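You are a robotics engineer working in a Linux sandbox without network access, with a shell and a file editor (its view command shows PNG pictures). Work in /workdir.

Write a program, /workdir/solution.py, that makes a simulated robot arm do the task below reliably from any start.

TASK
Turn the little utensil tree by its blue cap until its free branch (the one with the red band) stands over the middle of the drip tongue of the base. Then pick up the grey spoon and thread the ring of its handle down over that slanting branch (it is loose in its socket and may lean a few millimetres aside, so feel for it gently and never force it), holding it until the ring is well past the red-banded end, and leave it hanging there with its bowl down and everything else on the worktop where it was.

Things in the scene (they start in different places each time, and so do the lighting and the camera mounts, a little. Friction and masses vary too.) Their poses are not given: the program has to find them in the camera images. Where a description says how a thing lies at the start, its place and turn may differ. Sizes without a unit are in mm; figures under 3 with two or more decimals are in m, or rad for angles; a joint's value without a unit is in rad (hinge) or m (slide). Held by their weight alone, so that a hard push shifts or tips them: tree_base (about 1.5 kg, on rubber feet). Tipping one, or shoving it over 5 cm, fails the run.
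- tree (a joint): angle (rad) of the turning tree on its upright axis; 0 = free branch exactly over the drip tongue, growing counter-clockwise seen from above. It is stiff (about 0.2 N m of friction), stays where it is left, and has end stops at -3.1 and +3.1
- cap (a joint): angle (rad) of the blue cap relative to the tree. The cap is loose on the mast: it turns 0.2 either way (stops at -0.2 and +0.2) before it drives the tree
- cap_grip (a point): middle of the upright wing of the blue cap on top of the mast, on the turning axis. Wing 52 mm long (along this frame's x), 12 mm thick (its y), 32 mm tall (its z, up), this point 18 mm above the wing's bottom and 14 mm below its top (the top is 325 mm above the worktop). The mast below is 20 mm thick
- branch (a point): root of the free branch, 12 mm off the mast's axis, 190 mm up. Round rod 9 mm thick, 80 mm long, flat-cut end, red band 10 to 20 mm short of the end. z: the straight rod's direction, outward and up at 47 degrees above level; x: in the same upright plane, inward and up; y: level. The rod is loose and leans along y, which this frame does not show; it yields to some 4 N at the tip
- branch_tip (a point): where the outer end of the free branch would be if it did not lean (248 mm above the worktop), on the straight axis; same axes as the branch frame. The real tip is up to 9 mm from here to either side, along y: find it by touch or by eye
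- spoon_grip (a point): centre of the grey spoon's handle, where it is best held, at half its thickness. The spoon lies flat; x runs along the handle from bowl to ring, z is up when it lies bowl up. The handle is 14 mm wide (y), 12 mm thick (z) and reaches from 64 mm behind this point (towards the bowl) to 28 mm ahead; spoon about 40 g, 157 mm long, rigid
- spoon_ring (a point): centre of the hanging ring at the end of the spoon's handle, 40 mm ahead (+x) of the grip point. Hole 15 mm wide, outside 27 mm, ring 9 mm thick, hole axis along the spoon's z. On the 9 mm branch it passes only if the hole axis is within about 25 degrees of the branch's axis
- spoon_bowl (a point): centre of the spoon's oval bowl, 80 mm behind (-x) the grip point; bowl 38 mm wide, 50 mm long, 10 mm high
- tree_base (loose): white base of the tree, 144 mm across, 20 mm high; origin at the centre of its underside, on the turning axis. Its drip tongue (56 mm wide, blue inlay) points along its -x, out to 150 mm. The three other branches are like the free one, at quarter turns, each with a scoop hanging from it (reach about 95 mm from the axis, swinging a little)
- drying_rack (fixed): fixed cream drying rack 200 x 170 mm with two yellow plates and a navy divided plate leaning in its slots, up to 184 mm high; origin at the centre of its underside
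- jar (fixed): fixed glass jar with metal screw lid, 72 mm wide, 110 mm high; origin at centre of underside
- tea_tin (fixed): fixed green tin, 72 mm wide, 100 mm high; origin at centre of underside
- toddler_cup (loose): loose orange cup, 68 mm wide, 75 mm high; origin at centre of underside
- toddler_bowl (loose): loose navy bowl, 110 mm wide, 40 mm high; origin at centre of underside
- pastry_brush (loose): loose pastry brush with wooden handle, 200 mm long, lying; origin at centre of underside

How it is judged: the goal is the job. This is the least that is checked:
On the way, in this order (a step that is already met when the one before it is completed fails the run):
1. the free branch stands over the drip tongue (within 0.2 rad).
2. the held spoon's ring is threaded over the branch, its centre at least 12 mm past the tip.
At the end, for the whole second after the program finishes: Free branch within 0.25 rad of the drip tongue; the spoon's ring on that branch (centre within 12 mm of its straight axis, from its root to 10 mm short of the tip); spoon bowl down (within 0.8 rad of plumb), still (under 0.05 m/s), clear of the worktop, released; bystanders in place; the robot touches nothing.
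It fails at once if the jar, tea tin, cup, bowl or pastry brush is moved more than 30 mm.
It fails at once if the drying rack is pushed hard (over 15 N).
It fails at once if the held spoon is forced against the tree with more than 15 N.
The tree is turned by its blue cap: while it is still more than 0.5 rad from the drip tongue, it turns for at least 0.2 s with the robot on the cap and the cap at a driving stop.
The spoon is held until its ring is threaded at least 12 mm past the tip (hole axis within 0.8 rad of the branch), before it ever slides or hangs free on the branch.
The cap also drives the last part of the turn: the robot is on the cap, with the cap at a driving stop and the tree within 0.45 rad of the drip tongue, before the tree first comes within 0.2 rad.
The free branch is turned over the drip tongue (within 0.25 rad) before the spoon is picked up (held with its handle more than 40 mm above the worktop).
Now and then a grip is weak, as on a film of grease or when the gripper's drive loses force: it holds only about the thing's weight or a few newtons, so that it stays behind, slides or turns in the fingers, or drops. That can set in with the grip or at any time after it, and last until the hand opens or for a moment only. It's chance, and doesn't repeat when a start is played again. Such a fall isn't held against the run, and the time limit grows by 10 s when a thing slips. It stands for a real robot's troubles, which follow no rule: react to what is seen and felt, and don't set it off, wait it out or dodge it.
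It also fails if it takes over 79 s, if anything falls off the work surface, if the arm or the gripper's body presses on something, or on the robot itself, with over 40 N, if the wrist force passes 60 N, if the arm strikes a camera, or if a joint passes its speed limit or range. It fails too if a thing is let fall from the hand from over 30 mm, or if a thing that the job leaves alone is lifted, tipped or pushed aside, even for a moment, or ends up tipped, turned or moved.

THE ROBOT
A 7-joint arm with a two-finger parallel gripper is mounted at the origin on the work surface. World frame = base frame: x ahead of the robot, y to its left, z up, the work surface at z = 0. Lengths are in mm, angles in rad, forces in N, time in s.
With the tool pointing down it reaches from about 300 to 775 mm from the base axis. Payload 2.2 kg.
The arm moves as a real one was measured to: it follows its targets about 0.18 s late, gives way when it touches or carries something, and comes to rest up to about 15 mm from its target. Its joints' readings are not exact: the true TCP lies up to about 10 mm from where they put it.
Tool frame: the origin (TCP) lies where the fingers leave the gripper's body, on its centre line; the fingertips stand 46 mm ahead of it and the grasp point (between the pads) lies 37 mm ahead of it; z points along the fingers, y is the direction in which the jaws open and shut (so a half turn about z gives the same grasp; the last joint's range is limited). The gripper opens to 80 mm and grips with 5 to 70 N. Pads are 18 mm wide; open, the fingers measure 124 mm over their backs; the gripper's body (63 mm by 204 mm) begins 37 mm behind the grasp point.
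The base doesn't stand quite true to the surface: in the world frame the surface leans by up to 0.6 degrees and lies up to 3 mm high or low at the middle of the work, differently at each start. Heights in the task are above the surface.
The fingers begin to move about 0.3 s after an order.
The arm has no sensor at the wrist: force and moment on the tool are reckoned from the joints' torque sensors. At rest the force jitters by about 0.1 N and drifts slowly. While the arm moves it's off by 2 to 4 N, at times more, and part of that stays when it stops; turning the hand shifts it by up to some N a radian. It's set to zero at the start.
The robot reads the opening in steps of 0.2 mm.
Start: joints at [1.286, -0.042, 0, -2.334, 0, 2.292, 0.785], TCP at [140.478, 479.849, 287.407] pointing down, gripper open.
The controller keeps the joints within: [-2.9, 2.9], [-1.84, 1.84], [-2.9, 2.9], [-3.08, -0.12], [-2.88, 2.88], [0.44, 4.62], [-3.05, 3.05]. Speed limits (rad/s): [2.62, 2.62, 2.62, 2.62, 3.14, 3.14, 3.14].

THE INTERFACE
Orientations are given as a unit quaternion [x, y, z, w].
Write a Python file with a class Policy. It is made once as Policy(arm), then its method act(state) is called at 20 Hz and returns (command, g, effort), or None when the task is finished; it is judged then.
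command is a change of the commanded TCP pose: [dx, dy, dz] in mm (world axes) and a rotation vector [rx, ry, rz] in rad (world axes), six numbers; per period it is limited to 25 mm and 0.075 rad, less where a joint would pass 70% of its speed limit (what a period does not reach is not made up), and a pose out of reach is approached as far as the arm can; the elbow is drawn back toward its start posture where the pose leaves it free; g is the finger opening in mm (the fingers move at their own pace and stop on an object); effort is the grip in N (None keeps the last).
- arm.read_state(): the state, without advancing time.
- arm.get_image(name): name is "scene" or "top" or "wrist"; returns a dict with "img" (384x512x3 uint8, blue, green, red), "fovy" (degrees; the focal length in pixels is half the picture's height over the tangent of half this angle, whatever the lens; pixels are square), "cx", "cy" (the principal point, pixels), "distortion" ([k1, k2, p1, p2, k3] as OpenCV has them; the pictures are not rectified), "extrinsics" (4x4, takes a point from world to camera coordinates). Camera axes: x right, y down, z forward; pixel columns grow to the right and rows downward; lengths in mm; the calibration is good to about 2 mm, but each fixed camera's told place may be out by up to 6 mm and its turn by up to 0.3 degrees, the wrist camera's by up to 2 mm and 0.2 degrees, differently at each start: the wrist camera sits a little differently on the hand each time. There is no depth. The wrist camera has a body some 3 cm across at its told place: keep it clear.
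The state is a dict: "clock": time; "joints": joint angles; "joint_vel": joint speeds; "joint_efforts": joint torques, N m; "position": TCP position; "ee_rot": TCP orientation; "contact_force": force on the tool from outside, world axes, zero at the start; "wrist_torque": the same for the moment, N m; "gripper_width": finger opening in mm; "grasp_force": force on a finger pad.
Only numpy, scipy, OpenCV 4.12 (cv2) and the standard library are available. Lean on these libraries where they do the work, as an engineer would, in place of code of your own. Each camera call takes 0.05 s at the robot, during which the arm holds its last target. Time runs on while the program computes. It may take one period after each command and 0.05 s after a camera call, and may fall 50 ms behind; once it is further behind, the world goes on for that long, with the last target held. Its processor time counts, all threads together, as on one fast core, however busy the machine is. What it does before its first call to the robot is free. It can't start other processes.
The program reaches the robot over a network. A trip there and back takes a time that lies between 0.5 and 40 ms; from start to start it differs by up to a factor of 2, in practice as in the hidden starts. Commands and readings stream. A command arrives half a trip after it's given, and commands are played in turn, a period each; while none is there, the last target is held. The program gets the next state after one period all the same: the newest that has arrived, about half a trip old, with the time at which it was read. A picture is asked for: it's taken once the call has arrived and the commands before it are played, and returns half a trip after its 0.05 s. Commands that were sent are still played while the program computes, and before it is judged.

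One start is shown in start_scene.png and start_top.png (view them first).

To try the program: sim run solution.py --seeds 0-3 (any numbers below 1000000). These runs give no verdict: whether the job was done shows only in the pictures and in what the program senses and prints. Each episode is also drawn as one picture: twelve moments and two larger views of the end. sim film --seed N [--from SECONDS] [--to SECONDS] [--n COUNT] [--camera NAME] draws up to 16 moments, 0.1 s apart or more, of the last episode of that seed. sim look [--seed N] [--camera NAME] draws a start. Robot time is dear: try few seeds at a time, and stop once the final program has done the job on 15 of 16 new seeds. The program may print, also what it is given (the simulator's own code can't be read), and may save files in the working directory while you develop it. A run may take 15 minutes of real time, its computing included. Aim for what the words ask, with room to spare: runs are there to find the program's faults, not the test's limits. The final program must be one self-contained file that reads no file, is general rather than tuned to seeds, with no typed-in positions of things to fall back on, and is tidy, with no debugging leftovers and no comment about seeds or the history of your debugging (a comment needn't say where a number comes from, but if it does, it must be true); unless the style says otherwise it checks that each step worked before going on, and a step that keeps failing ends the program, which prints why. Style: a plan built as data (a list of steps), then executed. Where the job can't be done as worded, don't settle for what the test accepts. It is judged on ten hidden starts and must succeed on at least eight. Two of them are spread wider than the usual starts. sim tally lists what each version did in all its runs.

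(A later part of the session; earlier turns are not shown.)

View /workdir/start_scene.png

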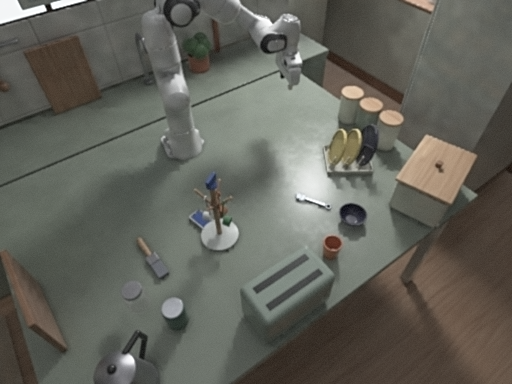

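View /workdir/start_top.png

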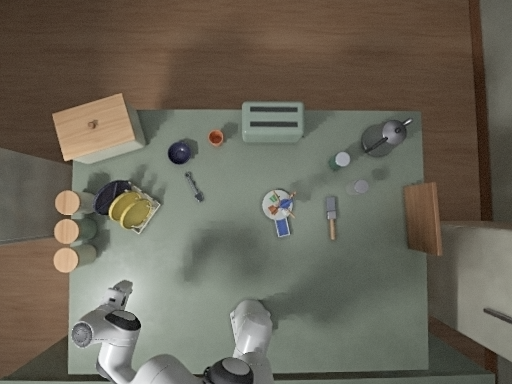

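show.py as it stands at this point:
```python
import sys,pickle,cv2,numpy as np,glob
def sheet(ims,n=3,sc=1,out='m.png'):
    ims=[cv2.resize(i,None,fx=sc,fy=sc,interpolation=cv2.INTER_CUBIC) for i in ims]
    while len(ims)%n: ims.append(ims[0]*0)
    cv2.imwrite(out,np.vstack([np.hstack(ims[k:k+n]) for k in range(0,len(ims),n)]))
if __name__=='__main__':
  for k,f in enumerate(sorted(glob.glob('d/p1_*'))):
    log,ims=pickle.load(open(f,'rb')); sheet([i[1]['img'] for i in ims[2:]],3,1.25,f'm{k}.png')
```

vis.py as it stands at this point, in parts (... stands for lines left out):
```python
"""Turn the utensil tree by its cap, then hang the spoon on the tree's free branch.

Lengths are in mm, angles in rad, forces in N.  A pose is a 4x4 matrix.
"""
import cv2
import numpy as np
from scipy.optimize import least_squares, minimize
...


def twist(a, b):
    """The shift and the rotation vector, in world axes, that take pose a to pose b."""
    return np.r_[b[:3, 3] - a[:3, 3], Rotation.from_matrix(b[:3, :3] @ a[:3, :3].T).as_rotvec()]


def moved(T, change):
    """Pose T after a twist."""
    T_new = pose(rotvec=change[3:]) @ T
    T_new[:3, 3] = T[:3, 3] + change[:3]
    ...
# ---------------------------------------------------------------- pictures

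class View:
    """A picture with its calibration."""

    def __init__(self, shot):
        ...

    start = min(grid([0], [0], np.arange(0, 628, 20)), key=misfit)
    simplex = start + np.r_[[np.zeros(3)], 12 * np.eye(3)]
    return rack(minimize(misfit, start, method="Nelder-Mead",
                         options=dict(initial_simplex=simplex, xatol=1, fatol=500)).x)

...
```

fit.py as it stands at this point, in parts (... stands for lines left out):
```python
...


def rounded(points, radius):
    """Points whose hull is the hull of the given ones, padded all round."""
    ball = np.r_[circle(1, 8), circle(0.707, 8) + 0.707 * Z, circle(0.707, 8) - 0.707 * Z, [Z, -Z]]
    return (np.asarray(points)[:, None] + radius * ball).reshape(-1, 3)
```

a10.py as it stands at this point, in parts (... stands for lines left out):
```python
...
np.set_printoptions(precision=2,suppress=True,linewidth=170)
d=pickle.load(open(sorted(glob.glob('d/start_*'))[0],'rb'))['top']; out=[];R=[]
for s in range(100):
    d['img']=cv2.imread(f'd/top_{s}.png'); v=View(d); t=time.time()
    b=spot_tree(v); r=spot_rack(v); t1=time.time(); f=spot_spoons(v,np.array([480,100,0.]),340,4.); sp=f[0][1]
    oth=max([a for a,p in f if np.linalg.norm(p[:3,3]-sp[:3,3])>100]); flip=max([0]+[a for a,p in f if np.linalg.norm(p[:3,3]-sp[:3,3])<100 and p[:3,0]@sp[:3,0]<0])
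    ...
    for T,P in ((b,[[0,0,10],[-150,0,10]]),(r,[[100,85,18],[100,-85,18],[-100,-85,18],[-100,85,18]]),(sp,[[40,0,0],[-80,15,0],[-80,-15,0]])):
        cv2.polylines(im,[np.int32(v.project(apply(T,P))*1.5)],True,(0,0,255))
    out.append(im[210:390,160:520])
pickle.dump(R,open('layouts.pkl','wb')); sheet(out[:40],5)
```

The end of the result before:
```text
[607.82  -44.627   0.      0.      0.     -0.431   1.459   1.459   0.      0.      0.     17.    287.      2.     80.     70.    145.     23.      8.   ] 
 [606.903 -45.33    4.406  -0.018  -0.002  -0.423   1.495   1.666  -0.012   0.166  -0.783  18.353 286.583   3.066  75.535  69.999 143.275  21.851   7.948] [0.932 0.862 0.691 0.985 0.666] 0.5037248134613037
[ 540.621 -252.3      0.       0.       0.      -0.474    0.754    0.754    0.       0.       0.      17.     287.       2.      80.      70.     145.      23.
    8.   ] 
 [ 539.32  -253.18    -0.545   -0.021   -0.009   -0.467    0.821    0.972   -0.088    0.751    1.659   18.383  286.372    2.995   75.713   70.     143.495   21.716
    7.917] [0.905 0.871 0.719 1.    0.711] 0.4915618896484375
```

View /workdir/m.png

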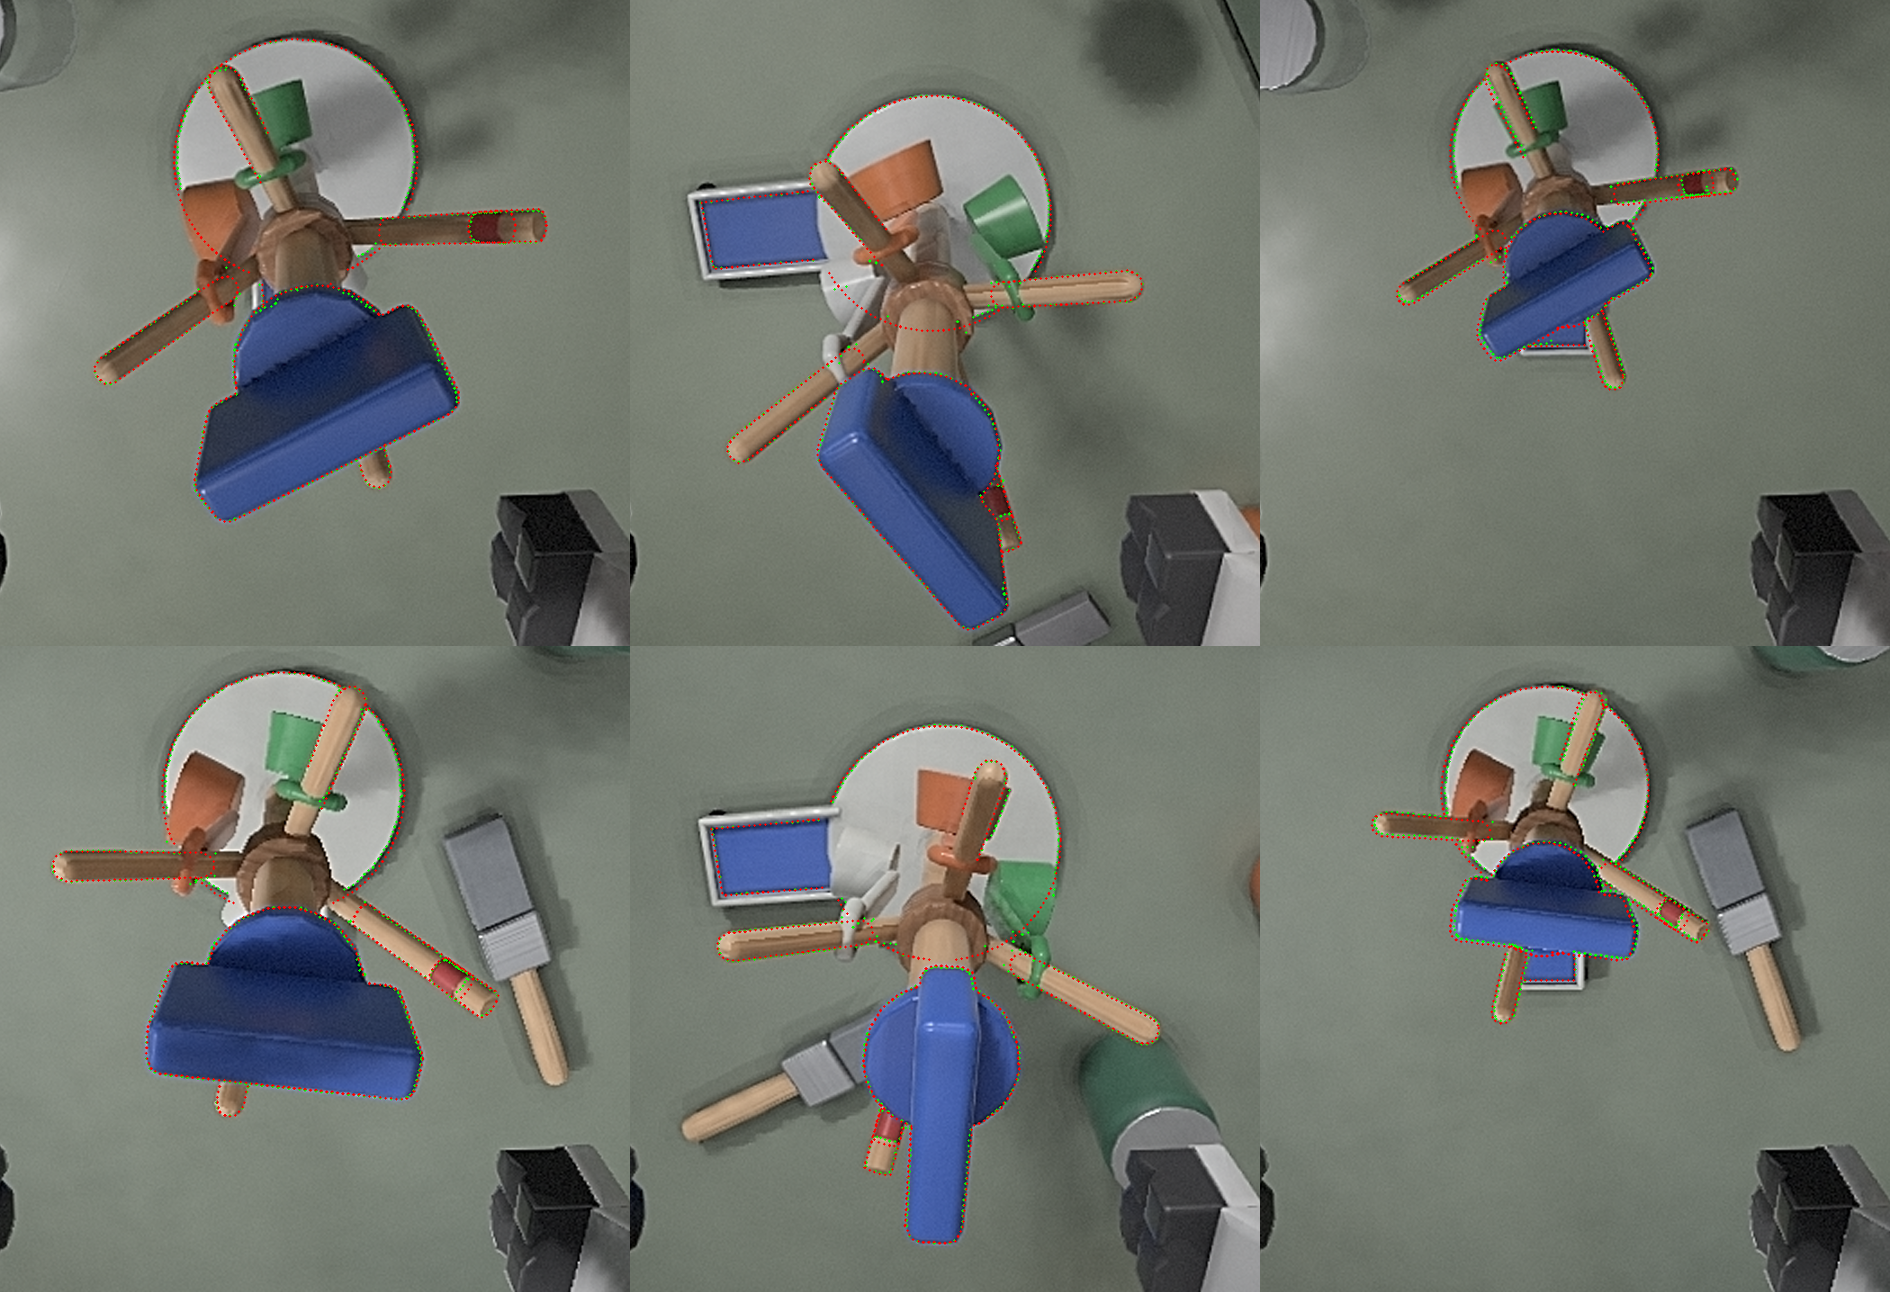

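```bash
cd /workdir; cat > solution.py <<'E'
"""Turn the utensil tree by its cap, then hang the spoon on the tree's free branch.

Lengths are in mm, angles in rad, forces in N.  A pose is a 4x4 matrix.
The job is the list of steps in PLAN, at the end of the file; Policy executes it.
"""
from collections import Counter, deque, namedtuple

import cv2
import numpy as np
from scipy.interpolate import PchipInterpolator
from scipy.optimize import least_squares, minimize
from scipy.spatial.transform import Rotation

cv2.setNumThreads(1)
X, Y, Z = np.eye(3)
inv, norm = np.linalg.inv, np.linalg.norm


# ---------------------------------------------------------------- geometry

def pose(position=(0, 0, 0), rotvec=(0, 0, 0)):
    T = np.eye(4)
    T[:3, :3] = cv2.Rodrigues(np.array(rotvec, float))[0]
    T[:3, 3] = position
    return T


def turn(axis, angle):
    return pose(rotvec=axis * angle)


def apply(T, points):
    return np.asarray(points) @ T[:3, :3].T + T[:3, 3]


def twist(a, b):
    """The shift and the rotation vector, in world axes, that take pose a to pose b."""
    return np.r_[b[:3, 3] - a[:3, 3], Rotation.from_matrix(b[:3, :3] @ a[:3, :3].T).as_rotvec()]


def moved(T, change):
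    """Pose T after a twist."""
    result = pose(rotvec=change[3:]) @ T
    result[:3, 3] = T[:3, 3] + change[:3]
    return result


def wrap(angle):
    return (angle + np.pi) % (2 * np.pi) - np.pi


def bearing(vector):
    return np.arctan2(vector[1], vector[0])


def grid(*axes):
    return np.stack(np.meshgrid(*axes, indexing="ij"), -1).reshape(-1, len(axes)).astype(float)


def circle(radius, count=24):
    angles = np.linspace(0, 2 * np.pi, count, endpoint=False)
    return radius * np.c_[np.cos(angles), np.sin(angles), np.zeros(count)]


def cylinder(radius, start, end, count=24):
    return np.r_[circle(radius, count) + start * Z, circle(radius, count) + end * Z]


def rounded(points, radius):
    """Points whose hull is the hull of the given ones, padded all round."""
    ball = np.r_[circle(1, 8), circle(0.707, 8) + 0.707 * Z, circle(0.707, 8) - 0.707 * Z, [Z, -Z]]
    return (np.asarray(points)[:, None] + radius * ball).reshape(-1, 3)


def placed(T, solids):
    return [apply(T, solid) for solid in solids]


# ---------------------------------------------------------------- the things, as convex solids

CAP_HEIGHT, CAP_PLAY, WING_THICKNESS = 311, 0.2, 12
CAP = [rounded(grid([-23, 23], [-3, 3], [296, 322]), 3), cylinder(18.4, 286.5, 293)]
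MAST = cylinder(20, 0, 215)
BASE = cylinder(72, 15, 20, 40)
TONGUE = grid([-150, -50], [-30, 30], [10])
INLAY = grid([-143.4, -60], [-21.8, 21.8], [8])

BRANCH_TILT = np.radians(90 - 47)
ROOT = pose((-12, 0, 190), -BRANCH_TILT * Y)        # of a branch that points along the tree's -x
TIP = pose(80 * Z)                                  # from the root
SCOOP_BRANCHES = [apply(turn(Z, k * np.pi / 2) @ ROOT, rounded([25 * Z, 75.5 * Z], 4.5)) for k in (1, 2, 3)]
ROD, BAND = cylinder(4.5, -55, 0), cylinder(4.5, -20, -10)      # from the tip

RING_CENTRE, SPOON_MIDDLE, HANDLE_WIDTH = 40 * X, -25 * X, 14
RING_SECTION = (circle(1, 12) * (3, 4.5, 0))[:, [0, 2, 1]] + 10.5 * X
RING = [np.vstack([apply(pose(RING_CENTRE, Z * (k + end) * np.pi / 8), RING_SECTION) for end in (0, 1)])
        for k in range(16)]
HANDLE = rounded(grid([-56, 26], [-5, 5], [-4, 4]), 2)
BOWL = cylinder(1, -2, 4) * (25, 19, 1) - 80 * X
SPOON = [*RING, HANDLE, BOWL]

PLATE = apply(turn(Y, np.pi / 2 - 0.25), cylinder(78, -5, 5))
PLATES = [PLATE + (x, 0, 88) for x in (57, -2, -61)]            # in the rack: yellow, yellow, navy


# ---------------------------------------------------------------- pictures

BLUE = [((102, 75, 60), (120, 255, 255))]           # ranges of hue, saturation and value
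RED = [((168, 110, 40), (180, 255, 255)), ((0, 110, 40), (3, 255, 255))]
YELLOW = [((19, 95, 50), (34, 255, 255))]
DARK = [((0, 0, 0), (180, 255, 70))]
CUES = {"blue": (0.4, -0.2, -0.2), "wood": (-0.4, 0, 0.4), "red": (0.1, -0.4, 0.3), "white": (0.2, 0, 0.1)}


class View:
    """A picture with its calibration."""

    def __init__(self, shot):
        self.bgr = shot["img"]
        self.shape = self.bgr.shape[:2]
        self.focal = self.shape[0] / 2 / np.tan(np.radians(shot["fovy"]) / 2)
        self.K = np.array([[self.focal, 0, shot["cx"]], [0, self.focal, shot["cy"]], [0, 0, 1]])
        self.distortion = np.asarray(shot["distortion"], float)
        self.camera = inv(np.asarray(shot["extrinsics"], float))
        self.cues = {}

    def project(self, points):
        local = (np.reshape(points, (-1, 3)) - self.camera[:3, 3]) @ self.camera[:3, :3]
        flat = np.clip(local[:, :2] / np.maximum(local[:, 2:], 1), -1, 1)
        flat *= 1 + self.distortion[0] * np.sum(flat ** 2, axis=1, keepdims=True)
        return flat * self.focal + self.K[:2, 2]

    def ray(self, pixel):
        flat = cv2.undistortPoints(np.reshape(pixel, (1, 1, 2)).astype(float), self.K, self.distortion)
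        direction = self.camera[:3, :3] @ np.r_[flat.ravel(), 1]
        return direction / norm(direction)

    def on_plane(self, pixel, height):
        """Where the ray through a pixel meets a level plane."""
        ray = self.ray(pixel)
        return self.camera[:3, 3] + ray * (height - self.camera[2, 3]) / ray[2]

    def mask(self, colour):
        hsv = cv2.cvtColor(self.bgr, cv2.COLOR_BGR2HSV)
        return np.max([cv2.inRange(hsv, *bounds) for bounds in colour], axis=0)

    def blobs(self, colour, least):
        """The pixels of each patch of a colour, largest patch first."""
        _, labels, stats, _ = cv2.connectedComponentsWithStats(self.mask(colour))
        areas = stats[:, cv2.CC_STAT_AREA]
        return [np.argwhere(labels == i)[:, ::-1] for i in np.argsort(-areas) if i and areas[i] >= least]

    def cue(self, name):
        """A grey-level picture in which things of the named colour are bright."""
        if name not in self.cues:
            soft = cv2.GaussianBlur(self.bgr.astype(np.float32), (0, 0), 0.8)
            if name == "grey":      # blue against green tells grey from the worktop, in shade as in glare
                self.cues[name] = 130 * np.log((soft[..., 0] + 8) / (soft[..., 1] + 8))
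            else:
                self.cues[name] = soft @ np.float32(CUES[name])
        return self.cues[name]

    def draw(self, solids):
        image = np.zeros(self.shape, np.uint8)
        for solid in solids:
            cv2.fillConvexPoly(image, cv2.convexHull(np.int32(self.project(solid) * 16)), 255, cv2.LINE_AA, 4)
        return image


def sample(image, pixels, outside=np.nan):
    return cv2.remap(image, pixels.astype(np.float32), None, cv2.INTER_LINEAR, borderValue=outside)


class Plan:
    """A cue redrawn as seen from straight above, on a level plane around a centre."""

    def __init__(self, view, cue, centre, span, step):
        ticks = np.arange(-span, span, step)
        self.origin, self.step, self.size = centre - (span, span, 0), step, len(ticks)
        pixels = view.project(grid(ticks, ticks, [0]) + centre).reshape(self.size, self.size, 2)
        usual = float(np.median(view.cue(cue)))
        self.image = sample(view.cue(cue), pixels.transpose(1, 0, 2), usual) - usual
        self.blur = 1.2 * view.camera[2, 3] / view.focal / step

    def point(self, pixel):
        return self.origin + self.step * np.r_[pixel[:2], 0]

    def match(self, image, shape, rim):
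        """How like a shape the image is at each pixel, judged on the shape and a rim around it."""
        window = cv2.dilate(np.uint8(shape), cv2.getStructuringElement(cv2.MORPH_ELLIPSE, (2 * rim + 1,) * 2))
        window = np.float32(window / window.sum())
        pattern = cv2.GaussianBlur(np.float32(shape), (0, 0), self.blur)
        pattern -= np.sum(pattern * window)
        pattern *= window / np.sqrt(np.sum(pattern ** 2 * window))
        variance = cv2.filter2D(image ** 2, -1, window) - cv2.filter2D(image, -1, window) ** 2
        return cv2.filter2D(image, -1, pattern) / np.sqrt(variance + 1)


# ---------------------------------------------------------------- finding things roughly

def within_reach(point):
    return point[0] > 0 and 250 < norm(point[:2]) < 850


def spot_tree(view):
    """Pose of the tree's base, from the blue inlay of the tongue and the blue cap beside it."""
    blobs = [b for b in view.blobs(BLUE, 10) if within_reach(view.on_plane(b.mean(0), 0))]
    pairs = []
    for inlay in blobs:
        area = len(inlay) * (view.camera[2, 3] / view.focal) ** 2
        for cap in blobs:
            axis = view.on_plane(cap.mean(0), 305) * (1, 1, 0)
            offset = axis - view.on_plane(inlay.mean(0), 8) * (1, 1, 0)
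            rim = sample(view.cue("white"), view.project(axis + circle(62) + 20 * Z)[None], 0)
            if cap is not inlay and np.median(rim) > np.median(view.cue("white")):
                pairs.append((abs(norm(offset) - 108) + abs(area - 3400) / 100, pose(axis, Z * bearing(offset))))
    misfit, base = min(pairs, key=lambda pair: pair[0], default=(np.inf, None))
    return base if misfit < 60 else None


def spot_rack(view):
    """Pose of the drying rack (x: the way its plates face), from the outline of the plates."""
    blobs = [b for b in view.blobs(YELLOW, 150) if within_reach(view.on_plane(b.mean(0), 90))]
    if not blobs:
        return None
    seen = cv2.fillConvexPoly(np.zeros(view.shape, np.uint8), cv2.convexHull(np.int32(blobs[0])), 255)
    dark = view.mask(DARK)
    centre = view.on_plane(blobs[0].mean(0), 88) * (1, 1, 0)

    def rack(values):
        return pose(centre + (values[0], values[1], 0), Z * values[2] / 100) @ pose(-28 * X)

    def misfit(values):
        plates = placed(rack(values), PLATES)
        yellow = view.draw(plates[:2])
        navy = view.draw(plates[2:]) & ~yellow
        return cv2.norm(yellow, seen, cv2.NORM_L1) - cv2.norm(navy & dark, cv2.NORM_L1) / 2

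    start = min(grid([0], [0], np.arange(0, 628, 20)), key=misfit)
    options = dict(initial_simplex=start + 12 * np.eye(4, 3), xatol=1, fatol=500)
    return rack(minimize(misfit, start, method="Nelder-Mead", options=options).x)


def spot_round_things(view, tree):
    """Centre of the top, and radius, of the bowl, the cup and the two lidded pots."""
    things = []
    for cue, radius, height, count in (("grey", 55, 40, 1), ("wood", 34, 75, 1), ("grey", 36, 110, 2)):
        plan = Plan(view, cue, np.array([450., 0, height]), 520, 5.0)
        x, y = np.ogrid[-80:81:5, -80:81:5]
        score = plan.match(np.minimum(plan.image, 30), np.hypot(x, y) < radius, 4)
        for _ in range(12):
            _, best, _, pixel = cv2.minMaxLoc(score)
            cv2.circle(score, pixel, 14, 0, -1)
            centre = plan.point(pixel)
            new = all(norm((centre - other)[:2]) > 70 for other, _ in things)
            if count and best > 0.6 and new and within_reach(centre) and norm((centre - tree[:3, 3])[:2]) > 100:
                things.append((centre, radius))
                count -= 1
    return things


def spot_spoon(view, centre, span, step):
    """Score and pose of the best match for a spoon lying flat within span of a centre."""
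    plan = Plan(view, "grey", np.r_[centre[:2], 6], span + 100, step)
    x, y = np.meshgrid(step * np.arange(-(100 // step), 100 // step + 1) + SPOON_MIDDLE[0],
                       step * np.arange(-(36 // step), 36 // step + 1))
    shape = ((abs(x + 18) < 46) & (abs(y) < 7) | (abs(np.hypot(x - 40, y) - 10.5) < 3)
             | (np.hypot((x + 80) / 25, y / 19) < 1))
    image = np.clip(plan.image, -5, 30)
    found = []
    for degrees in range(0, 360, 6):
        warp = cv2.getRotationMatrix2D((plan.size / 2, plan.size / 2), degrees, 1)
        turned = cv2.warpAffine(image, warp, image.shape)
        _, score, _, pixel = cv2.minMaxLoc(plan.match(turned, shape, round(13 / step)))
        middle = plan.point(cv2.invertAffineTransform(warp) @ (*pixel, 1))
        found.append((score, pose(middle, Z * np.radians(degrees)) @ pose(-SPOON_MIDDLE)))
    return max(found, key=lambda match: match[0])


# ---------------------------------------------------------------- measuring things by their outlines

def outline(view, solids, hiding):
    """Samples of the solids' visible silhouette: two vertex numbers, the second's share, the outward normal."""
    starts = np.cumsum([0] + [len(solid) for solid in solids])
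    pixels = view.project(np.vstack(solids))
    hulls = [a + cv2.convexHull(np.float32(pixels[a:b]), returnPoints=False).ravel()
             for a, b in zip(starts, starts[1:])]
    first, second = np.concatenate(hulls), np.concatenate([np.roll(hull, -1) for hull in hulls])
    sides = pixels[second] - pixels[first]
    ends = np.cumsum(norm(sides, axis=1)) + 1e-6
    along = np.arange(0, ends[-1], 3.0)
    side = np.searchsorted(ends, along)
    length = norm(sides[side], axis=1, keepdims=True) + 1e-6
    share = 1 - (ends[side] - along)[:, None] / length
    normal = sides[side][:, ::-1] * (1, -1) / length
    beside = pixels[first[side]] + share * sides[side] + 3 * normal
    free = sample(view.draw([*solids, *hiding]), beside[None], 255)[0] < 60
    return first[side][free], second[side][free], share[free], normal[free]


def find_edges(cue, pixels, normal, reach):
    """Distance along each normal to where the cue falls steeply, and whether it does."""
    steps = np.arange(-reach - 1, reach + 2)
    profile = sample(cue, pixels[:, None] + steps[:, None] * normal[:, None])
    slope = np.nan_to_num(profile[:, :-2] - profile[:, 2:]) / 2
    steps = steps[1:-1]
    best = 1 + np.argmax((slope * (1 - 0.5 * (steps / reach) ** 2))[:, 1:-1], axis=1)
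    left, peak, right = (slope[np.arange(len(best)), best + k] for k in (-1, 0, 1))
    fraction = np.clip((right - left) / np.maximum(2 * (2 * peak - left - right), 1e-6), -0.5, 0.5)
    return steps[best] + fraction, peak > 1


def fit(model, guess, spread, views, reaches):
    """Fit a model's outlines to colour edges, searching as many pixels away as each reach in turn.

    model(values, view) gives a list of parts: (cue, solids, solids that may hide them).
    Each value is held near its guess by its spread.
    Returns the values and, for each part, the share of its outline that lies on an edge.
    """
    guess, spread = np.asarray(guess, float), np.asarray(spread, float)
    values, count = guess, len(model(guess, views[0]))

    def vertices(values, view):
        return view.project(np.vstack([solid for _, solids, _ in model(values, view) for solid in solids]))

    changes = [100 * (np.array([vertices(nudged, view) for nudged in guess + np.diag(spread) / 100])
                      - vertices(guess, view)) for view in views]
    for reach in reaches:
        samples = []
        for view, change in zip(views, changes):
            pixels, start = vertices(values, view), 0
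            for number, (cue, solids, hiding) in enumerate(model(values, view)):
                first, second, share, normal = outline(view, solids, hiding)
                first, second = first + start, second + start
                start += sum(map(len, solids))
                if len(first):
                    at = (1 - share) * pixels[first] + share * pixels[second]
                    rate = np.sum(((1 - share) * change[:, first] + share * change[:, second]) * normal, axis=2)
                    samples.append((rate.T, *find_edges(view.cue(cue), at, normal, reach), [number] * len(at)))
        if not samples:
            return values, np.zeros(count)
        rate, gap, found, part = map(np.concatenate, zip(*samples))
        scale = max(reach / 5, 0.8)

        def residuals(step):
            miss = (rate[found] @ step - gap[found]) / scale
            return np.r_[np.sign(miss) * np.sqrt(np.log1p(miss ** 2)) / 3, (values - guess) / spread + step]

        step = least_squares(residuals, np.zeros(len(values)), method="lm", ftol=1e-3).x
        values = values + step * spread
    on_edge = found & (abs(rate @ step - gap) < 2.5)
    return values, np.bincount(part, on_edge, count) / np.maximum(np.bincount(part, None, count), 10)


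class Tree(namedtuple("Tree", "x y z tilt_x tilt_y tongue heading wing lean right up")):
    """The tree's measurements.

    x, y, z: the cap's grip point.  tongue, heading, wing: the turn about the mast of the base, the
    branches and the cap.  lean: of the free branch.  right, up: the wrist camera's sideways error.
    """

    def frame(self, angle):
        return pose(self[:3], (self.tilt_x, self.tilt_y, 0)) @ pose(-CAP_HEIGHT * Z, angle * Z)

    def tip(self):
        return self.frame(self.heading) @ ROOT @ turn(X, self.lean) @ TIP

    def angle(self):
        return wrap(self.heading - self.tongue)

    def parts(self, view):
        right = view.camera[:3, 0]
        error = pose(self.right * right + self.up * np.cross(Z, right))
        base, crown, tip = error @ self.frame(self.tongue), error @ self.frame(self.heading), error @ self.tip()
        cap = placed(error @ self.frame(self.wing), CAP)
        rods = [*placed(crown, SCOOP_BRANCHES), apply(tip, ROD)]
        mast, disc, tongue, inlay = placed(base, [MAST, BASE, TONGUE, INLAY])
        return [("blue", cap, []), ("wood", rods, [*cap, mast]), ("red", [apply(tip, BAND)], cap),
                ("blue", [inlay], [*cap, *rods, disc]), ("white", [disc], [*cap, *rods, mast, tongue])]


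def fit_tree(guess, spread, views):
    values, quality = fit(lambda values, view: Tree(*values).parts(view), guess, spread, views, (22, 14, 8, 4, 4))
    return Tree(*values), quality


def guess_tree(views, rough_base):
    """First measurements of the tree, from the patches of the cap and of the red band."""
    caps = [view.on_plane(blob.mean(0), 308) for view in views for blob in view.blobs(BLUE, 2500)[:1]]
    if not caps:
        return None
    axis = np.mean(caps, axis=0)
    bands = [(len(blob), axis - view.on_plane(blob.mean(0), 237.5)) for view in views for blob in view.blobs(RED, 25)]
    bands = [band for band in bands if 40 < norm(band[1][:2]) < 72]
    if not bands:
        return None
    heading = bearing(max(bands, key=lambda band: band[0])[1])
    tree = Tree(axis[0], axis[1], CAP_HEIGHT, 0, 0, bearing(rough_base[:3, 0]), heading, heading, 0, 0, 0)
    blue = [view.mask(BLUE) for view in views]

    def cap_overlap(wing):
        cap = placed(tree.frame(wing), CAP)
        return sum(np.count_nonzero(view.draw(cap) & mask) for view, mask in zip(views, blue))

    return tree._replace(wing=max(heading + np.linspace(-0.35, 0.35, 8), key=cap_overlap))


def fit_pose(parts, guess, spread, views, reaches):
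    """Refine a pose about its own axes.  parts(pose, view) is as a model's for fit."""
    values, quality = fit(lambda v, view: parts(guess @ pose(v[:3], v[3:]), view), np.zeros(6), spread, views, reaches)
    return guess @ pose(values[:3], values[3:]), quality


# ---------------------------------------------------------------- the arm

PERIOD = 0.05
LINKS = [(0, 333, 0), (0, 0, -1), (0, 316, 1), (82.5, 0, 1), (-82.5, 384, -1), (0, 0, 1), (88, 0, 1)]  # a, d, twist
FLANGE_TO_TCP, GRASP_DEPTH = 173, 37
JOINT_SPEEDS = 0.5 * np.array([2.62, 2.62, 2.62, 2.62, 3.14, 3.14, 3.14])
HAND_DOWN = turn(X, np.pi)
METRES = np.array([1e-3, 1e-3, 1e-3, 1, 1, 1])

# The arm as a spring (joint and tool stiffness) with dry friction and an unbalanced weight, in SI units.
JOINT_STIFFNESS = np.diag([40., 30, 50, 25, 35, 25, 10])
TOOL_STIFFNESS = np.diag([272.] * 3 + [12.] * 3)
FRICTION = np.array([0.6, 0.96, 0.6, 0.91, 0.8, 0.53, 0.5])
SAG = np.array([0, -1.0, 0, 0.9, 0, 0, 0])
FRICTION_RAMP = 0.0015 * np.array([1, 1, 1, 1, 4, 3, 4])        # joint error that calls for all of the friction


def jacobian(joints):
    T, origins, axes = np.eye(4), [], []
    for (a, d, quarter), angle in zip(LINKS, joints):
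        T = T @ pose(a * X, quarter * np.pi / 2 * X) @ pose(d * Z, angle * Z)
        origins.append(T[:3, 3])
        axes.append(T[:3, 2])
    levers = apply(T, FLANGE_TO_TCP * Z) - np.array(origins)
    return np.r_[np.cross(axes, levers).T / 1000, np.transpose(axes)]


def hand_at(position, yaw, pitch=0.0):
    """A hand pointing down, its camera's side towards yaw, its wrist leaning that way by pitch."""
    return pose(position, yaw * Z) @ turn(Y, pitch) @ HAND_DOWN


def wrist_turn(hand):
    """Roughly the last joint's angle with the hand at a pose."""
    return wrap(np.pi / 4 + bearing(hand[:3, 3]) - bearing(hand[:3, 0]))


class Setback(Exception):
    """A step did not work.  It may name the step to go on from."""

    def __init__(self, reason, resume=None):
        super().__init__(reason)
        self.resume = resume


class Robot:
    """Motions, as generators that yield one command a period."""

    def __init__(self, arm):
        self.arm = arm
        self.opening, self.effort = 80.0, None
        self.forces = deque(maxlen=8)
        self.sense(arm.read_state())
        self.commanded = self.hand
        self.targets = deque([self.hand] * 4, maxlen=4)
        self.trim = np.zeros(6)
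        self.focus = GRASP_DEPTH * Z        # the point of the tool that is steered most exactly
        self.mount = inv(self.hand) @ View(arm.get_image("wrist")).camera
        self.watch = None                   # called each period; raises Setback if the grip is lost

    @property
    def target(self):
        return self.targets[-1]

    def sense(self, state):
        self.state = state
        self.hand = pose(state["position"], Rotation.from_quat(state["ee_rot"]).as_rotvec())
        self.width = state["gripper_width"]
        self.jacobian = jacobian(state["joints"])
        self.forces.append(np.asarray(state["contact_force"]))

    def look(self, camera="wrist"):
        return View(self.arm.get_image(camera))

    def hand_in(self, view):
        return view.camera @ inv(self.mount)

    def follow(self, target):
        """One period of steering towards a pose, with the joints' friction made up for."""
        if self.watch:
            self.watch()
        J = self.jacobian
        speed = twist(self.target, target) * METRES / PERIOD
        self.targets.append(target)
        coming = moved(self.hand, 0.1 * J @ self.state["joint_vel"] / METRES)
        error = twist(coming, self.targets[-3])
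        push = np.clip(np.linalg.pinv(J) @ (error * METRES + 0.25 * speed) / FRICTION_RAMP, -1, 1)
        stiffness = JOINT_STIFFNESS + J.T @ TOOL_STIFFNESS @ J
        offset = J @ np.linalg.solve(stiffness, SAG + FRICTION * push) / METRES
        if norm(speed[:3]) < 0.04 and norm(speed[3:]) < 0.2:
            error[:3] = apply(self.targets[-3], self.focus) - apply(coming, self.focus)
            self.trim += PERIOD * np.clip(error, -0.01 / METRES, 0.01 / METRES) * (1, 1, 1, 0.5, 0.5, 0.5)
        else:
            self.trim[:3] *= 0.98
        command = twist(self.commanded, moved(target, offset + self.trim))
        command /= max(1, norm(command[:3]) / 24, norm(command[3:]) / 0.072)
        self.commanded = moved(self.commanded, command)
        yield command

    def wait(self, seconds):
        for _ in range(round(seconds / PERIOD)):
            yield from self.follow(self.target)

    def settle(self, tolerance=2.0, patience=1.5):
        """Wait until the hand is at rest near its target."""
        for _ in range(round(patience / PERIOD)):
            yield from self.follow(self.target)
            error = norm(apply(self.target, self.focus) - apply(self.hand, self.focus))
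            speed = self.jacobian @ self.state["joint_vel"]
            if error < tolerance and norm(speed[:3]) < 0.004 * tolerance and norm(speed[3:]) < 0.025 * tolerance:
                return

    def move(self, *waypoints, speed=380.0, spin=1.2, guard=12.0):
        """Go smoothly through poses.  An unforeseen force above the guard is a setback."""
        poses = [self.target, *waypoints]
        rows = [np.r_[T[:3, 3], Rotation.from_matrix((T @ HAND_DOWN)[:3, :3]).as_euler("ZYX")] for T in poses]
        for row in rows:
            middle = bearing(row) + np.pi / 4       # the yaw at the middle of the last joint's range
            row[3] = middle + wrap(row[3] - middle)
        legs = np.diff(rows, axis=0)
        times = np.maximum(norm(legs[:, :3], axis=1) / speed, norm(legs[:, 3:], axis=1) / spin) + 0.01
        path = PchipInterpolator(np.r_[0, np.cumsum(times)] / times.sum(), rows)
        ramp = 0.2 + 0.25 * min(times.sum(), 1) + min(speed / 2000, times.sum())
        count = int((max(times.sum(), ramp) + ramp) / PERIOD)
        pace = np.convolve(np.ones(count - int(ramp / PERIOD)), np.hanning(int(ramp / PERIOD) + 3)[1:-1])
        progress = np.r_[0, np.cumsum(pace)] / pace.sum()

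        def pose_at(tick):
            row = path(np.interp(tick, np.arange(len(progress)), progress))
            return pose(row[:3], Rotation.from_euler("ZYX", row[3:]).as_rotvec()) @ HAND_DOWN

        tick, rest = 0.0, np.mean(self.forces, axis=0)
        while tick < len(pace):
            rates = np.linalg.pinv(self.jacobian) @ (twist(self.target, pose_at(tick + 1)) * METRES) / PERIOD
            tick += 1 / max(1, np.max(abs(rates) / JOINT_SPEEDS))
            yield from self.follow(pose_at(tick))
            if norm(self.forces[-1] - rest) > guard:
                self.give_way()
                raise Setback("the hand ran into something")

    def feel(self, direction, distance, speed, limit):
        """Go straight until something resists with the limit force.  Returns whether it did."""
        start, count = self.target, int(distance / speed / PERIOD) + 1
        for travel in np.r_[np.linspace(0, distance, count + 1)[1:], [distance] * 4]:
            yield from self.follow(pose(direction * travel) @ start)
            if (self.forces[0] - self.forces[-1]) @ direction > limit:
                self.give_way()
                return True
        return False

    def give_way(self):
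        """Take the hand's present place as the target."""
        here = pose(self.hand[:3, 3] - self.target[:3, 3]) @ self.target
        self.targets.extend([here] * 4)

    def grip(self, effort):
        self.opening, self.effort = 0.0, effort
        widths = deque(maxlen=4)
        yield from self.wait(0.4)
        for _ in range(30):
            yield from self.follow(self.target)
            widths.append(self.width)
            if len(widths) == 4 and np.ptp(widths) < 0.3:
                break

    def release(self, opening):
        self.watch, self.opening = None, opening
        for _ in range(30):
            yield from self.follow(self.target)
            if self.width > opening - 8:
                break


# ---------------------------------------------------------------- room for the hand

Block = namedtuple("Block", "frame half_x half_y radius height")    # an upright prism with rounded corners
Reach = namedtuple("Reach", "hand opening spoon_goal pushes")       # a way to get at the spoon

CLEARANCE, GRASP_OPENING = 12, 36
SAFE_HEIGHT = 400           # of the TCP: the fingers clear the cap
BODY = np.r_[grid([-32, 0, 32], np.linspace(-102, 102, 11), [0, -33, -66]),
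             rounded([(71, 6, -44)], 19),
             np.vstack([circle(48, 12) - z * Z for z in (80, 130, 180, 220)])]


def tree_blocks(base):
    return [Block(base, 0, 0, 82, 255), Block(base, 0, 0, 28, 326), Block(base @ pose(-110 * X), 40, 28, 0, 14)]


def rack_blocks(rack):
    """The tray, then the leaning pegs and plates in three tiers."""
    return [Block(rack, 100, 85, 0, 20), Block(rack, 90, 70, 0, 45), Block(rack, 82, 80, 0, 85),
            Block(rack @ pose(-20 * X), 85, 80, 0, 184)]


def clearance(points, blocks):
    """The least distance of the points from the blocks."""
    gaps = []
    for block in blocks:
        x, y, z = ((points - block.frame[:3, 3]) @ block.frame[:3, :3]).T
        aside = np.hypot(np.maximum(abs(x) - block.half_x, 0), np.maximum(abs(y) - block.half_y, 0))
        gaps.append(np.maximum(aside - block.radius, z - block.height).min())
    return min(gaps)


def hand_points(hand, opening):
    """Points on the fingers, the gripper's body, the camera and the wrist."""
    fingers = np.r_[grid([-10, 10], np.array([-1, 1]) * (opening / 2 + 12), [46]),
                    grid([-12, 12], np.array([-1, 1]) * (opening / 2 + 22), [15])]
    wrist = apply(hand, -FLANGE_TO_TCP * Z)
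    forearm = apply(pose(wrist, Z * bearing(wrist)), grid([-135, -88], [-55, 20, 90], [-40, 40]))
    return np.r_[apply(hand, np.r_[BODY, fingers]), forearm]


def pads_at(spoon, along, pitch, yaw=0.0, aside=0.0):
    """The hand with its pads beside the spoon's handle and its fingertips as low as the spoon's underside."""
    rise = 9 * (np.cos(pitch) + abs(np.sin(pitch))) - 6
    return spoon @ hand_at((along, aside, rise), yaw, pitch) @ pose(-GRASP_DEPTH * Z)


def steepest_tilt(tree):
    """How far the hand can tilt at the branch before the elbow is folded to its limit."""
    return np.clip((np.hypot(tree.x, tree.y) - 395) / 250, 0.1, 0.6)


def plan_reach(spoon, blocks, pitch, free_place):
    """A grasp from which the spoon can be threaded or, failing that, a way to move it into the open."""

    def room(hand, opening=GRASP_OPENING):
        return clearance(hand_points(hand, opening), blocks) if abs(wrist_turn(hand)) < 2.7 else -np.inf

    def final_grasps(place):
        return [pads_at(place, along, pitch + more) for more in (0, -0.08) for along in (-22, -15)]

    for hand in final_grasps(spoon):
        if room(hand) > CLEARANCE and spoon[2, 2] > 0.99:
            return Reach(hand, GRASP_OPENING, None, False)

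    options = []
    level = pose(spoon[:3, 3], Z * bearing(spoon[:3, 0]))
    body = np.vstack(SPOON)[::6]
    for x, y in grid([0, -50, -100, -150], [0, 50, -50, 80, -80, 120, -120]):
        goal = level @ pose((x, y, 0))
        if room(final_grasps(goal)[0]) < CLEARANCE + 12 or norm(goal[:2, 3]) < 370:
            continue
        way = min(clearance(apply(level @ pose(share * np.r_[x, y, 0]), body), blocks) for share in (0.3, 0.6, 1))
        if way > 4 and x == 0 and y != 0:
            side = np.sign(y)
            options += [(np.hypot(x, y), Reach(pads_at(level, -22, 0.45 * flip, side * flip * np.pi / 2, -23 * side),
                                               GRASP_OPENING, goal, True)) for flip in (1, -1)]
        elif way > 4 and free_place is None:
            options += [(np.hypot(x, y) + 60, Reach(pads_at(spoon, along, lean), GRASP_OPENING, goal, False))
                        for along in (-25, -42) for lean in (0, -0.4)]
    if free_place is not None:
        options += [(abs(along) + 40 * abs(lean), Reach(pads_at(spoon, along, lean, yaw), 30, free_place, False))
                    for along in (-25, -42, 0) for lean in (0, -0.35, 0.35, -0.65, 0.65) for yaw in (0, np.pi)]
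    rated = [(room(reach.hand, reach.opening), cost, reach) for cost, reach in options]
    gap, _, reach = max(rated, key=lambda r: (min(r[0], CLEARANCE), -r[1]), default=(-np.inf, 0, None))
    return reach if gap > 2 else None


# ---------------------------------------------------------------- the steps

class Job:
    """What is known of the scene, and the steps of the job."""

    def __init__(self, robot):
        self.robot = robot
        self.home = robot.hand
        self.rough_base = self.tree = None
        self.bystanders = []        # blocks
        self.spoon = None           # its pose where it lies
        self.spoon_from_top = None  # the same as the top camera saw it, until the wrist camera has
        self.free_place = None      # a pose for the spoon from which it has been picked up
        self.reach = None
        self.held = None            # the spoon's pose in the hand
        self.tip = None             # the real tip of the free branch
        self.ring_rotation = None   # the ring's orientation for threading

    def blocks(self):
        return self.bystanders + tree_blocks(self.tree.frame(self.tree.tongue))

    def raised(self, height=SAFE_HEIGHT):
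        target = self.robot.target
        return pose(Z * max(height - target[2, 3], 0)) @ target

    def survey(self):
        yield from self.robot.wait(PERIOD)
        view = self.robot.look("top")
        self.rough_base, rack = spot_tree(view), spot_rack(view)
        if self.rough_base is None or rack is None:
            raise Setback("the top camera does not show the tree and the rack")
        score, self.spoon = spot_spoon(view, 450 * X, 420, 4.0)
        if score < 0.6:
            raise Setback("the top camera does not show the spoon")
        self.spoon_from_top = self.spoon
        self.bystanders = rack_blocks(rack) + [Block(pose(top * (1, 1, 0)), 0, 0, radius, top[2])
                                               for top, radius in spot_round_things(view, self.rough_base)]

    def measure_tree(self):
        """Look down on the tree from two sides, which also shows up the wrist camera's own error."""
        robot, views = self.robot, []
        above = self.rough_base[:3, 3] + (SAFE_HEIGHT + 5) * Z
        robot.opening = 80
        for yaw in bearing(self.rough_base[:3, 0]) + np.array([0.2, np.pi / 2]):
            goal = hand_at(above, yaw)
            halfway = moved(robot.target, twist(robot.target, goal) / 2)
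            halfway[2, 3] = max(halfway[2, 3], above[2] - 10)
            yield from robot.move(halfway, goal)
            yield from robot.settle(3)
            views.append(robot.look())
        guess = guess_tree(views, self.rough_base)
        if guess is None:
            raise Setback("the wrist camera does not show the cap and the red band")
        self.tree, quality = fit_tree(guess, Tree(10, 10, 6, 0.015, 0.015, 0.15, 0.2, 0.3, 0.08, 1.2, 1.2), views)
        if min(quality[[0, 1, 3]]) < 0.5 or abs(wrap(self.tree.wing - self.tree.heading)) > CAP_PLAY + 0.1:
            raise Setback("the tree's outline does not fit the pictures")

    def turn_tree(self):
        robot, tree = self.robot, self.tree
        if abs(tree.angle()) < 0.06:
            return
        sweep = wrap(tree.heading - tree.wing) - tree.angle() - np.sign(tree.angle()) * CAP_PLAY
        grasps = [tree.frame(tree.wing) @ hand_at((CAP_HEIGHT + GRASP_DEPTH) * Z, yaw) for yaw in (0, np.pi)]
        grasp = min(grasps, key=lambda hand: abs(wrist_turn(hand) - sweep / 2))
        robot.opening = 44
        yield from robot.move(grasp @ pose(-45 * Z))
        yield from robot.move(grasp, speed=120)
        yield from robot.settle(1)
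        yield from robot.grip(40)

        def watch_cap():
            if abs(robot.width - WING_THICKNESS) > 4:
                raise Setback("the fingers do not hold the cap")

        robot.watch = watch_cap
        yield from robot.move(grasp @ turn(Z, -sweep), spin=0.9)
        yield from robot.wait(0.3)
        yield from robot.release(44)
        self.tree = tree._replace(heading=tree.tongue, wing=tree.wing + sweep)

    def leave_cap(self):
        yield from self.robot.release(70)
        yield from self.robot.move(self.raised(), speed=200)

    def check_turn(self):
        self.robot.opening = 80
        yield from self.robot.move(self.raised(), speed=200)
        yield from self.robot.settle(3)
        spread = Tree(4, 4, 2, 0.002, 0.002, 0.003, 0.15, 0.2, 0.01, 0.05, 0.05)
        self.tree, quality = fit_tree(self.tree, spread, [self.robot.look()])
        if min(quality[:2]) < 0.5 or abs(self.tree.angle()) > 0.08:
            raise Setback("the free branch is not over the middle of the tongue")

    def fit_lying_spoon(self, view, spread, reaches):
        spoon, quality = fit_pose(lambda T, _: [("grey", placed(T, SPOON), [])], self.spoon, spread, [view], reaches)
        return spoon, quality[0]

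    def find_spoon(self):
        robot = self.robot
        middle = apply(self.spoon, SPOON_MIDDLE)
        yaw = bearing(middle)
        robot.opening = 80
        yield from robot.move(self.raised(), hand_at(np.r_[middle[:2], SAFE_HEIGHT], yaw, -0.15))
        yield from robot.settle(4)
        view = robot.look()
        score, self.spoon = spot_spoon(view, middle, 120, 3.0)
        self.spoon, quality = self.fit_lying_spoon(view, (5, 5, 5, 0.01, 0.01, 0.08), (8, 5, 3))
        if score < 0.6 or quality < 0.5:
            raise Setback("the wrist camera does not show the spoon")
        if self.spoon_from_top is not None:
            error = pose(apply(self.spoon, SPOON_MIDDLE) - apply(self.spoon_from_top, SPOON_MIDDLE))
            self.bystanders = [block._replace(frame=error @ block.frame) for block in self.bystanders]
            self.spoon_from_top = None

    def lower_beside_spoon(self):
        """Bring the fingertips down as the reach says, after a closer look, until just above the worktop."""
        robot, reach = self.robot, self.reach
        robot.opening = reach.opening
        yield from robot.move(pose(Z * (SAFE_HEIGHT - 40 - reach.hand[2, 3])) @ reach.hand, pose(45 * Z) @ reach.hand)
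        yield from robot.settle(3)
        spoon, quality = self.fit_lying_spoon(robot.look(), (4, 4, 4, 0.01, 0.01, 0.02), (20, 12, 6, 4))
        hand = reach.hand
        if quality > 0.5:
            hand, self.spoon = spoon @ inv(self.spoon) @ hand, spoon
        yield from robot.move(pose(9 * Z) @ hand, speed=120, guard=7)
        yield from robot.settle(2.5, 0.4)
        if not (yield from robot.feel(-Z, 22, 22, 2.5)):
            raise Setback("the fingertips do not find the worktop")
        if robot.hand[2, 3] > hand[2, 3] + 6:
            raise Setback("the fingertips came down on something")
        yield from robot.move(pose(1.5 * Z) @ robot.target)

    def take_spoon(self):
        robot = self.robot
        yield from self.lower_beside_spoon()
        yield from robot.grip(45)
        in_hand = inv(robot.hand) @ self.spoon
        self.held = pose(-in_hand[1, 3] * Y) @ in_hand

        def watch_spoon():
            if abs(robot.width - HANDLE_WIDTH) > 4:
                raise Setback("the fingers do not hold the spoon", "find the spoon")

        robot.watch = watch_spoon

    def make_room(self):
        """Move the spoon into the open if the hand has no room to take it as threading needs."""
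        robot = self.robot
        pitch = np.clip(BRANCH_TILT - steepest_tilt(self.tree) - 0.1, 0.35, 0.48)
        self.reach = reach = plan_reach(self.spoon, self.blocks(), pitch, self.free_place)
        if reach is None:
            raise Setback("there is no room for the hand beside the spoon")
        if reach.spoon_goal is None:
            return
        if reach.pushes:
            yield from self.lower_beside_spoon()
            shift = (reach.spoon_goal[:3, 3] - self.spoon[:3, 3]) * (1, 1, 0)
            yield from robot.move(pose(2 * Z + shift * (1 + 6 / norm(shift))) @ robot.target, speed=70)
            yield from robot.move(pose(30 * Z - 12 * shift / norm(shift)) @ robot.target, speed=150)
            self.spoon = reach.spoon_goal
        else:
            yield from self.take_spoon()
            yield from self.lay_down(reach.spoon_goal)
        return "find the spoon"

    def lay_down(self, place):
        robot = self.robot
        hand = place @ inv(self.held)
        height = max(robot.target[2, 3], hand[2, 3]) + 25
        yield from robot.move(self.raised(height), pose(Z * (height - hand[2, 3])) @ hand, pose(20 * Z) @ hand,
                              speed=250)
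        yield from robot.settle(3, 0.5)
        yield from robot.feel(-Z, 35, 25, 2.5)
        yield from robot.release(GRASP_OPENING)
        self.spoon, self.held = place, None

    def fit_held_spoon(self, view, spread, reaches):
        hand = self.robot.hand_in(view)

        def parts(ring, _):
            spoon = hand @ ring @ pose(-RING_CENTRE)
            return [("grey", placed(spoon, [*RING, HANDLE]), [])]

        ring, quality = fit_pose(parts, self.held @ pose(RING_CENTRE), spread, [view], reaches)
        return ring @ pose(-RING_CENTRE), quality[0]

    def pick_spoon(self):
        robot = self.robot
        yield from self.take_spoon()
        self.free_place = self.spoon
        yield from robot.move(pose(60 * Z) @ robot.target, speed=150)
        yield from robot.settle(4, 0.4)
        self.held, quality = self.fit_held_spoon(robot.look(), (4, 2, 3, 0.03, 0.06, 0.03), (30, 20, 10, 5, 4))
        if quality < 0.5:
            raise Setback("the spoon does not sit in the fingers as it was gripped")

    def ring_at(self, depth, aside=0.0):
        """The hand that holds the ring's centre a depth past the tip, or beside that."""
        ring = pose(apply(self.tip, (0, aside, -depth))) @ self.ring_rotation
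        return ring @ pose(-RING_CENTRE) @ inv(self.held)

    def fit_branch(self, views, spread, reaches):
        def parts(tip, view):
            spoon = placed(self.robot.hand_in(view) @ self.held, [*RING, HANDLE])
            return [("wood", [apply(tip, ROD)], spoon), ("red", [apply(tip, BAND)], spoon)]

        return fit_pose(parts, self.tip, spread, views, reaches)

    def measure_branch(self):
        """Hold the ring to either side of the tip, so that the camera sees past it, and triangulate."""
        robot = self.robot
        self.tip = self.tree.tip()
        hand_tilt = BRANCH_TILT - np.arcsin(-self.held[2, 0])
        self.ring_rotation = pose(-self.tip[:3, 3]) @ self.tip @ turn(Y, np.clip(hand_tilt - steepest_tilt(self.tree), 0, 0.25))
        robot.focus = apply(self.held, RING_CENTRE)
        first = self.ring_at(-32, 26)
        yield from robot.move(self.raised(first[2, 3] + 10), pose(15 * Z) @ self.ring_at(-40, 70), first, speed=300)
        yield from robot.settle(3)
        views = [robot.look()]
        band = apply(self.tip, -15 * Z) - views[0].camera[:3, 3]
        shifts = [norm(band) * views[0].ray(blob.mean(0)) - band for blob in views[0].blobs(RED, 150)[:3]]
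        shifts = [shift for shift in shifts if norm(shift) < 22]
        if not shifts:
            raise Setback("the wrist camera does not show the red band")
        self.tip = pose(shifts[0]) @ self.tip
        self.tip, _ = self.fit_branch(views, (5, 5, 5, 0.03, 0.02, 0.001), (16, 10, 5))
        yield from robot.move(self.ring_at(-20, -24), speed=120)
        yield from robot.settle(2)
        views.append(robot.look())
        self.tip, quality = self.fit_branch(views, (5, 5, 5, 0.03, 0.02, 0.001), (16, 10, 5, 4))
        if min(quality) < 0.4:
            raise Setback("the branch's outline does not fit the pictures")

    def thread_ring(self):
        robot = self.robot
        yield from robot.move(self.ring_at(-13), speed=80)
        yield from robot.settle(0.8)
        robot.look()
        if (yield from robot.feel(-self.tip[:3, 2], 25, 14, 2.5)):
            raise Setback("the ring catches on the tip")
        robot.look()
        if (yield from robot.feel(-self.tip[:3, 2], 20, 20, 3.5)):
            raise Setback("the ring catches on the branch")
        robot.look()

    def let_go(self):
        robot = self.robot
        yield from robot.release(50)
        yield from robot.wait(0.3)
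        robot.look()
        yield from robot.move(self.ring_at(-40), speed=100)
        robot.look()

    def check_hanging(self):
        for _ in range(4):
            yield from self.robot.wait(0.5)
            self.robot.look()
        self.robot.look("scene")

    def let_go_and_rise(self):
        yield from self.robot.release(max(self.robot.width, GRASP_OPENING))
        yield from self.robot.move(self.raised())


# A step checks its own result.  After a setback its remedy is run, and the plan goes on from the step named.
Step = namedtuple("Step", "name action remedy resume tries")
PLAN = [
    Step("survey the worktop", Job.survey, None, "survey the worktop", 3),
    Step("measure the tree", Job.measure_tree, None, "measure the tree", 3),
    Step("turn the tree", Job.turn_tree, Job.leave_cap, "measure the tree", 3),
    Step("check the turn", Job.check_turn, None, "measure the tree", 3),
    Step("find the spoon", Job.find_spoon, None, "find the spoon", 1),
    Step("make room", Job.make_room, Job.let_go_and_rise, "find the spoon", 1),
    Step("pick up the spoon", Job.pick_spoon, Job.let_go_and_rise, "find the spoon", 1),
    Step("measure the branch", Job.measure_branch, None, "measure the branch", 1),
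    Step("thread the ring", Job.thread_ring, None, "measure the branch", 1),
    Step("let go", Job.let_go, None, "let go", 1),
    Step("check that it hangs", Job.check_hanging, None, "find the spoon", 1),
]


class Policy:
    def __init__(self, arm):
        self.robot = Robot(arm)
        self.job = Job(self.robot)
        self.commands = self.execute(PLAN)

    def execute(self, plan):
        names = [step.name for step in plan]
        failures, index = Counter(), 0
        while index < len(plan):
            step = plan[index]
            try:
                resume = yield from step.action(self.job)
            except Setback as setback:
                failures[step.name] += 1
                print(f"{self.robot.state['clock']:.1f} s, {step.name}: {setback}")
                if failures[step.name] >= step.tries:
                    print(f"Stopping: '{step.name}' has failed {step.tries} times.")
                    return
                if step.remedy:
                    yield from step.remedy(self.job)
                resume = setback.resume or step.resume
            index = names.index(resume) if resume else index + 1
        print("The spoon hangs on the free branch.")

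    def act(self, state):
        self.robot.sense(state)
        command = next(self.commands, None)
        return None if command is None else (command, self.robot.opening, self.robot.effort)
E
cat > a10.py <<'E'
from solution import *; import pickle,glob,time; from show import sheet
np.set_printoptions(precision=2,suppress=True,linewidth=170)
d=pickle.load(open(sorted(glob.glob('d/start_*'))[0],'rb'))['top']; out=[];C=Counter();R=[]
for s in range(100):
    d['img']=cv2.imread(f'd/top_{s}.png'); v=View(d); t=time.time()
    b=spot_tree(v); r=spot_rack(v); sc,sp=spot_spoon(v,450*X,420,4.); th=spot_round_things(v,b); t1=time.time()
    bl=rack_blocks(r)+tree_blocks(b)+[Block(pose(top*(1,1,0)),0,0,ra,top[2]) for top,ra in th]
    re=plan_reach(sp,bl,.35,None); k='none' if re is None else 'direct' if re.spoon_goal is None else 'push' if re.pushes else 'carry'; C[k]+=1
    R.append((b,sp,bl))
    if k!='direct' or sc<.85 or len(th)!=4: print(s,'%.2f'%sc,len(th),k,re and clearance(hand_points(re.hand,36),bl).round(),re and re.spoon_goal is not None and (inv(sp)@re.spoon_goal)[:2,3],re and '%.2f'%wrist_turn(re.hand),'%.2f %.2f'%(t1-t,time.time()-t1))
    im=cv2.resize(v.bgr,None,fx=1.2,fy=1.2)
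    for T,P in [(b,[[0,0,10],[-150,0,10]]),(sp,[[40,0,0],[-80,15,0],[-80,-15,0]])]+[(pose(c),circle(ra)) for c,ra in th]:
        cv2.polylines(im,[np.int32(v.project(apply(T,P))*1.2)],True,(0,0,255))
    out.append(im[140:310,150:470])
print(C);sheet(out[:60],6); pickle.dump(R,open('layouts.pkl','wb'))
E
OMP_NUM_THREADS=1 python3 a10.py
```

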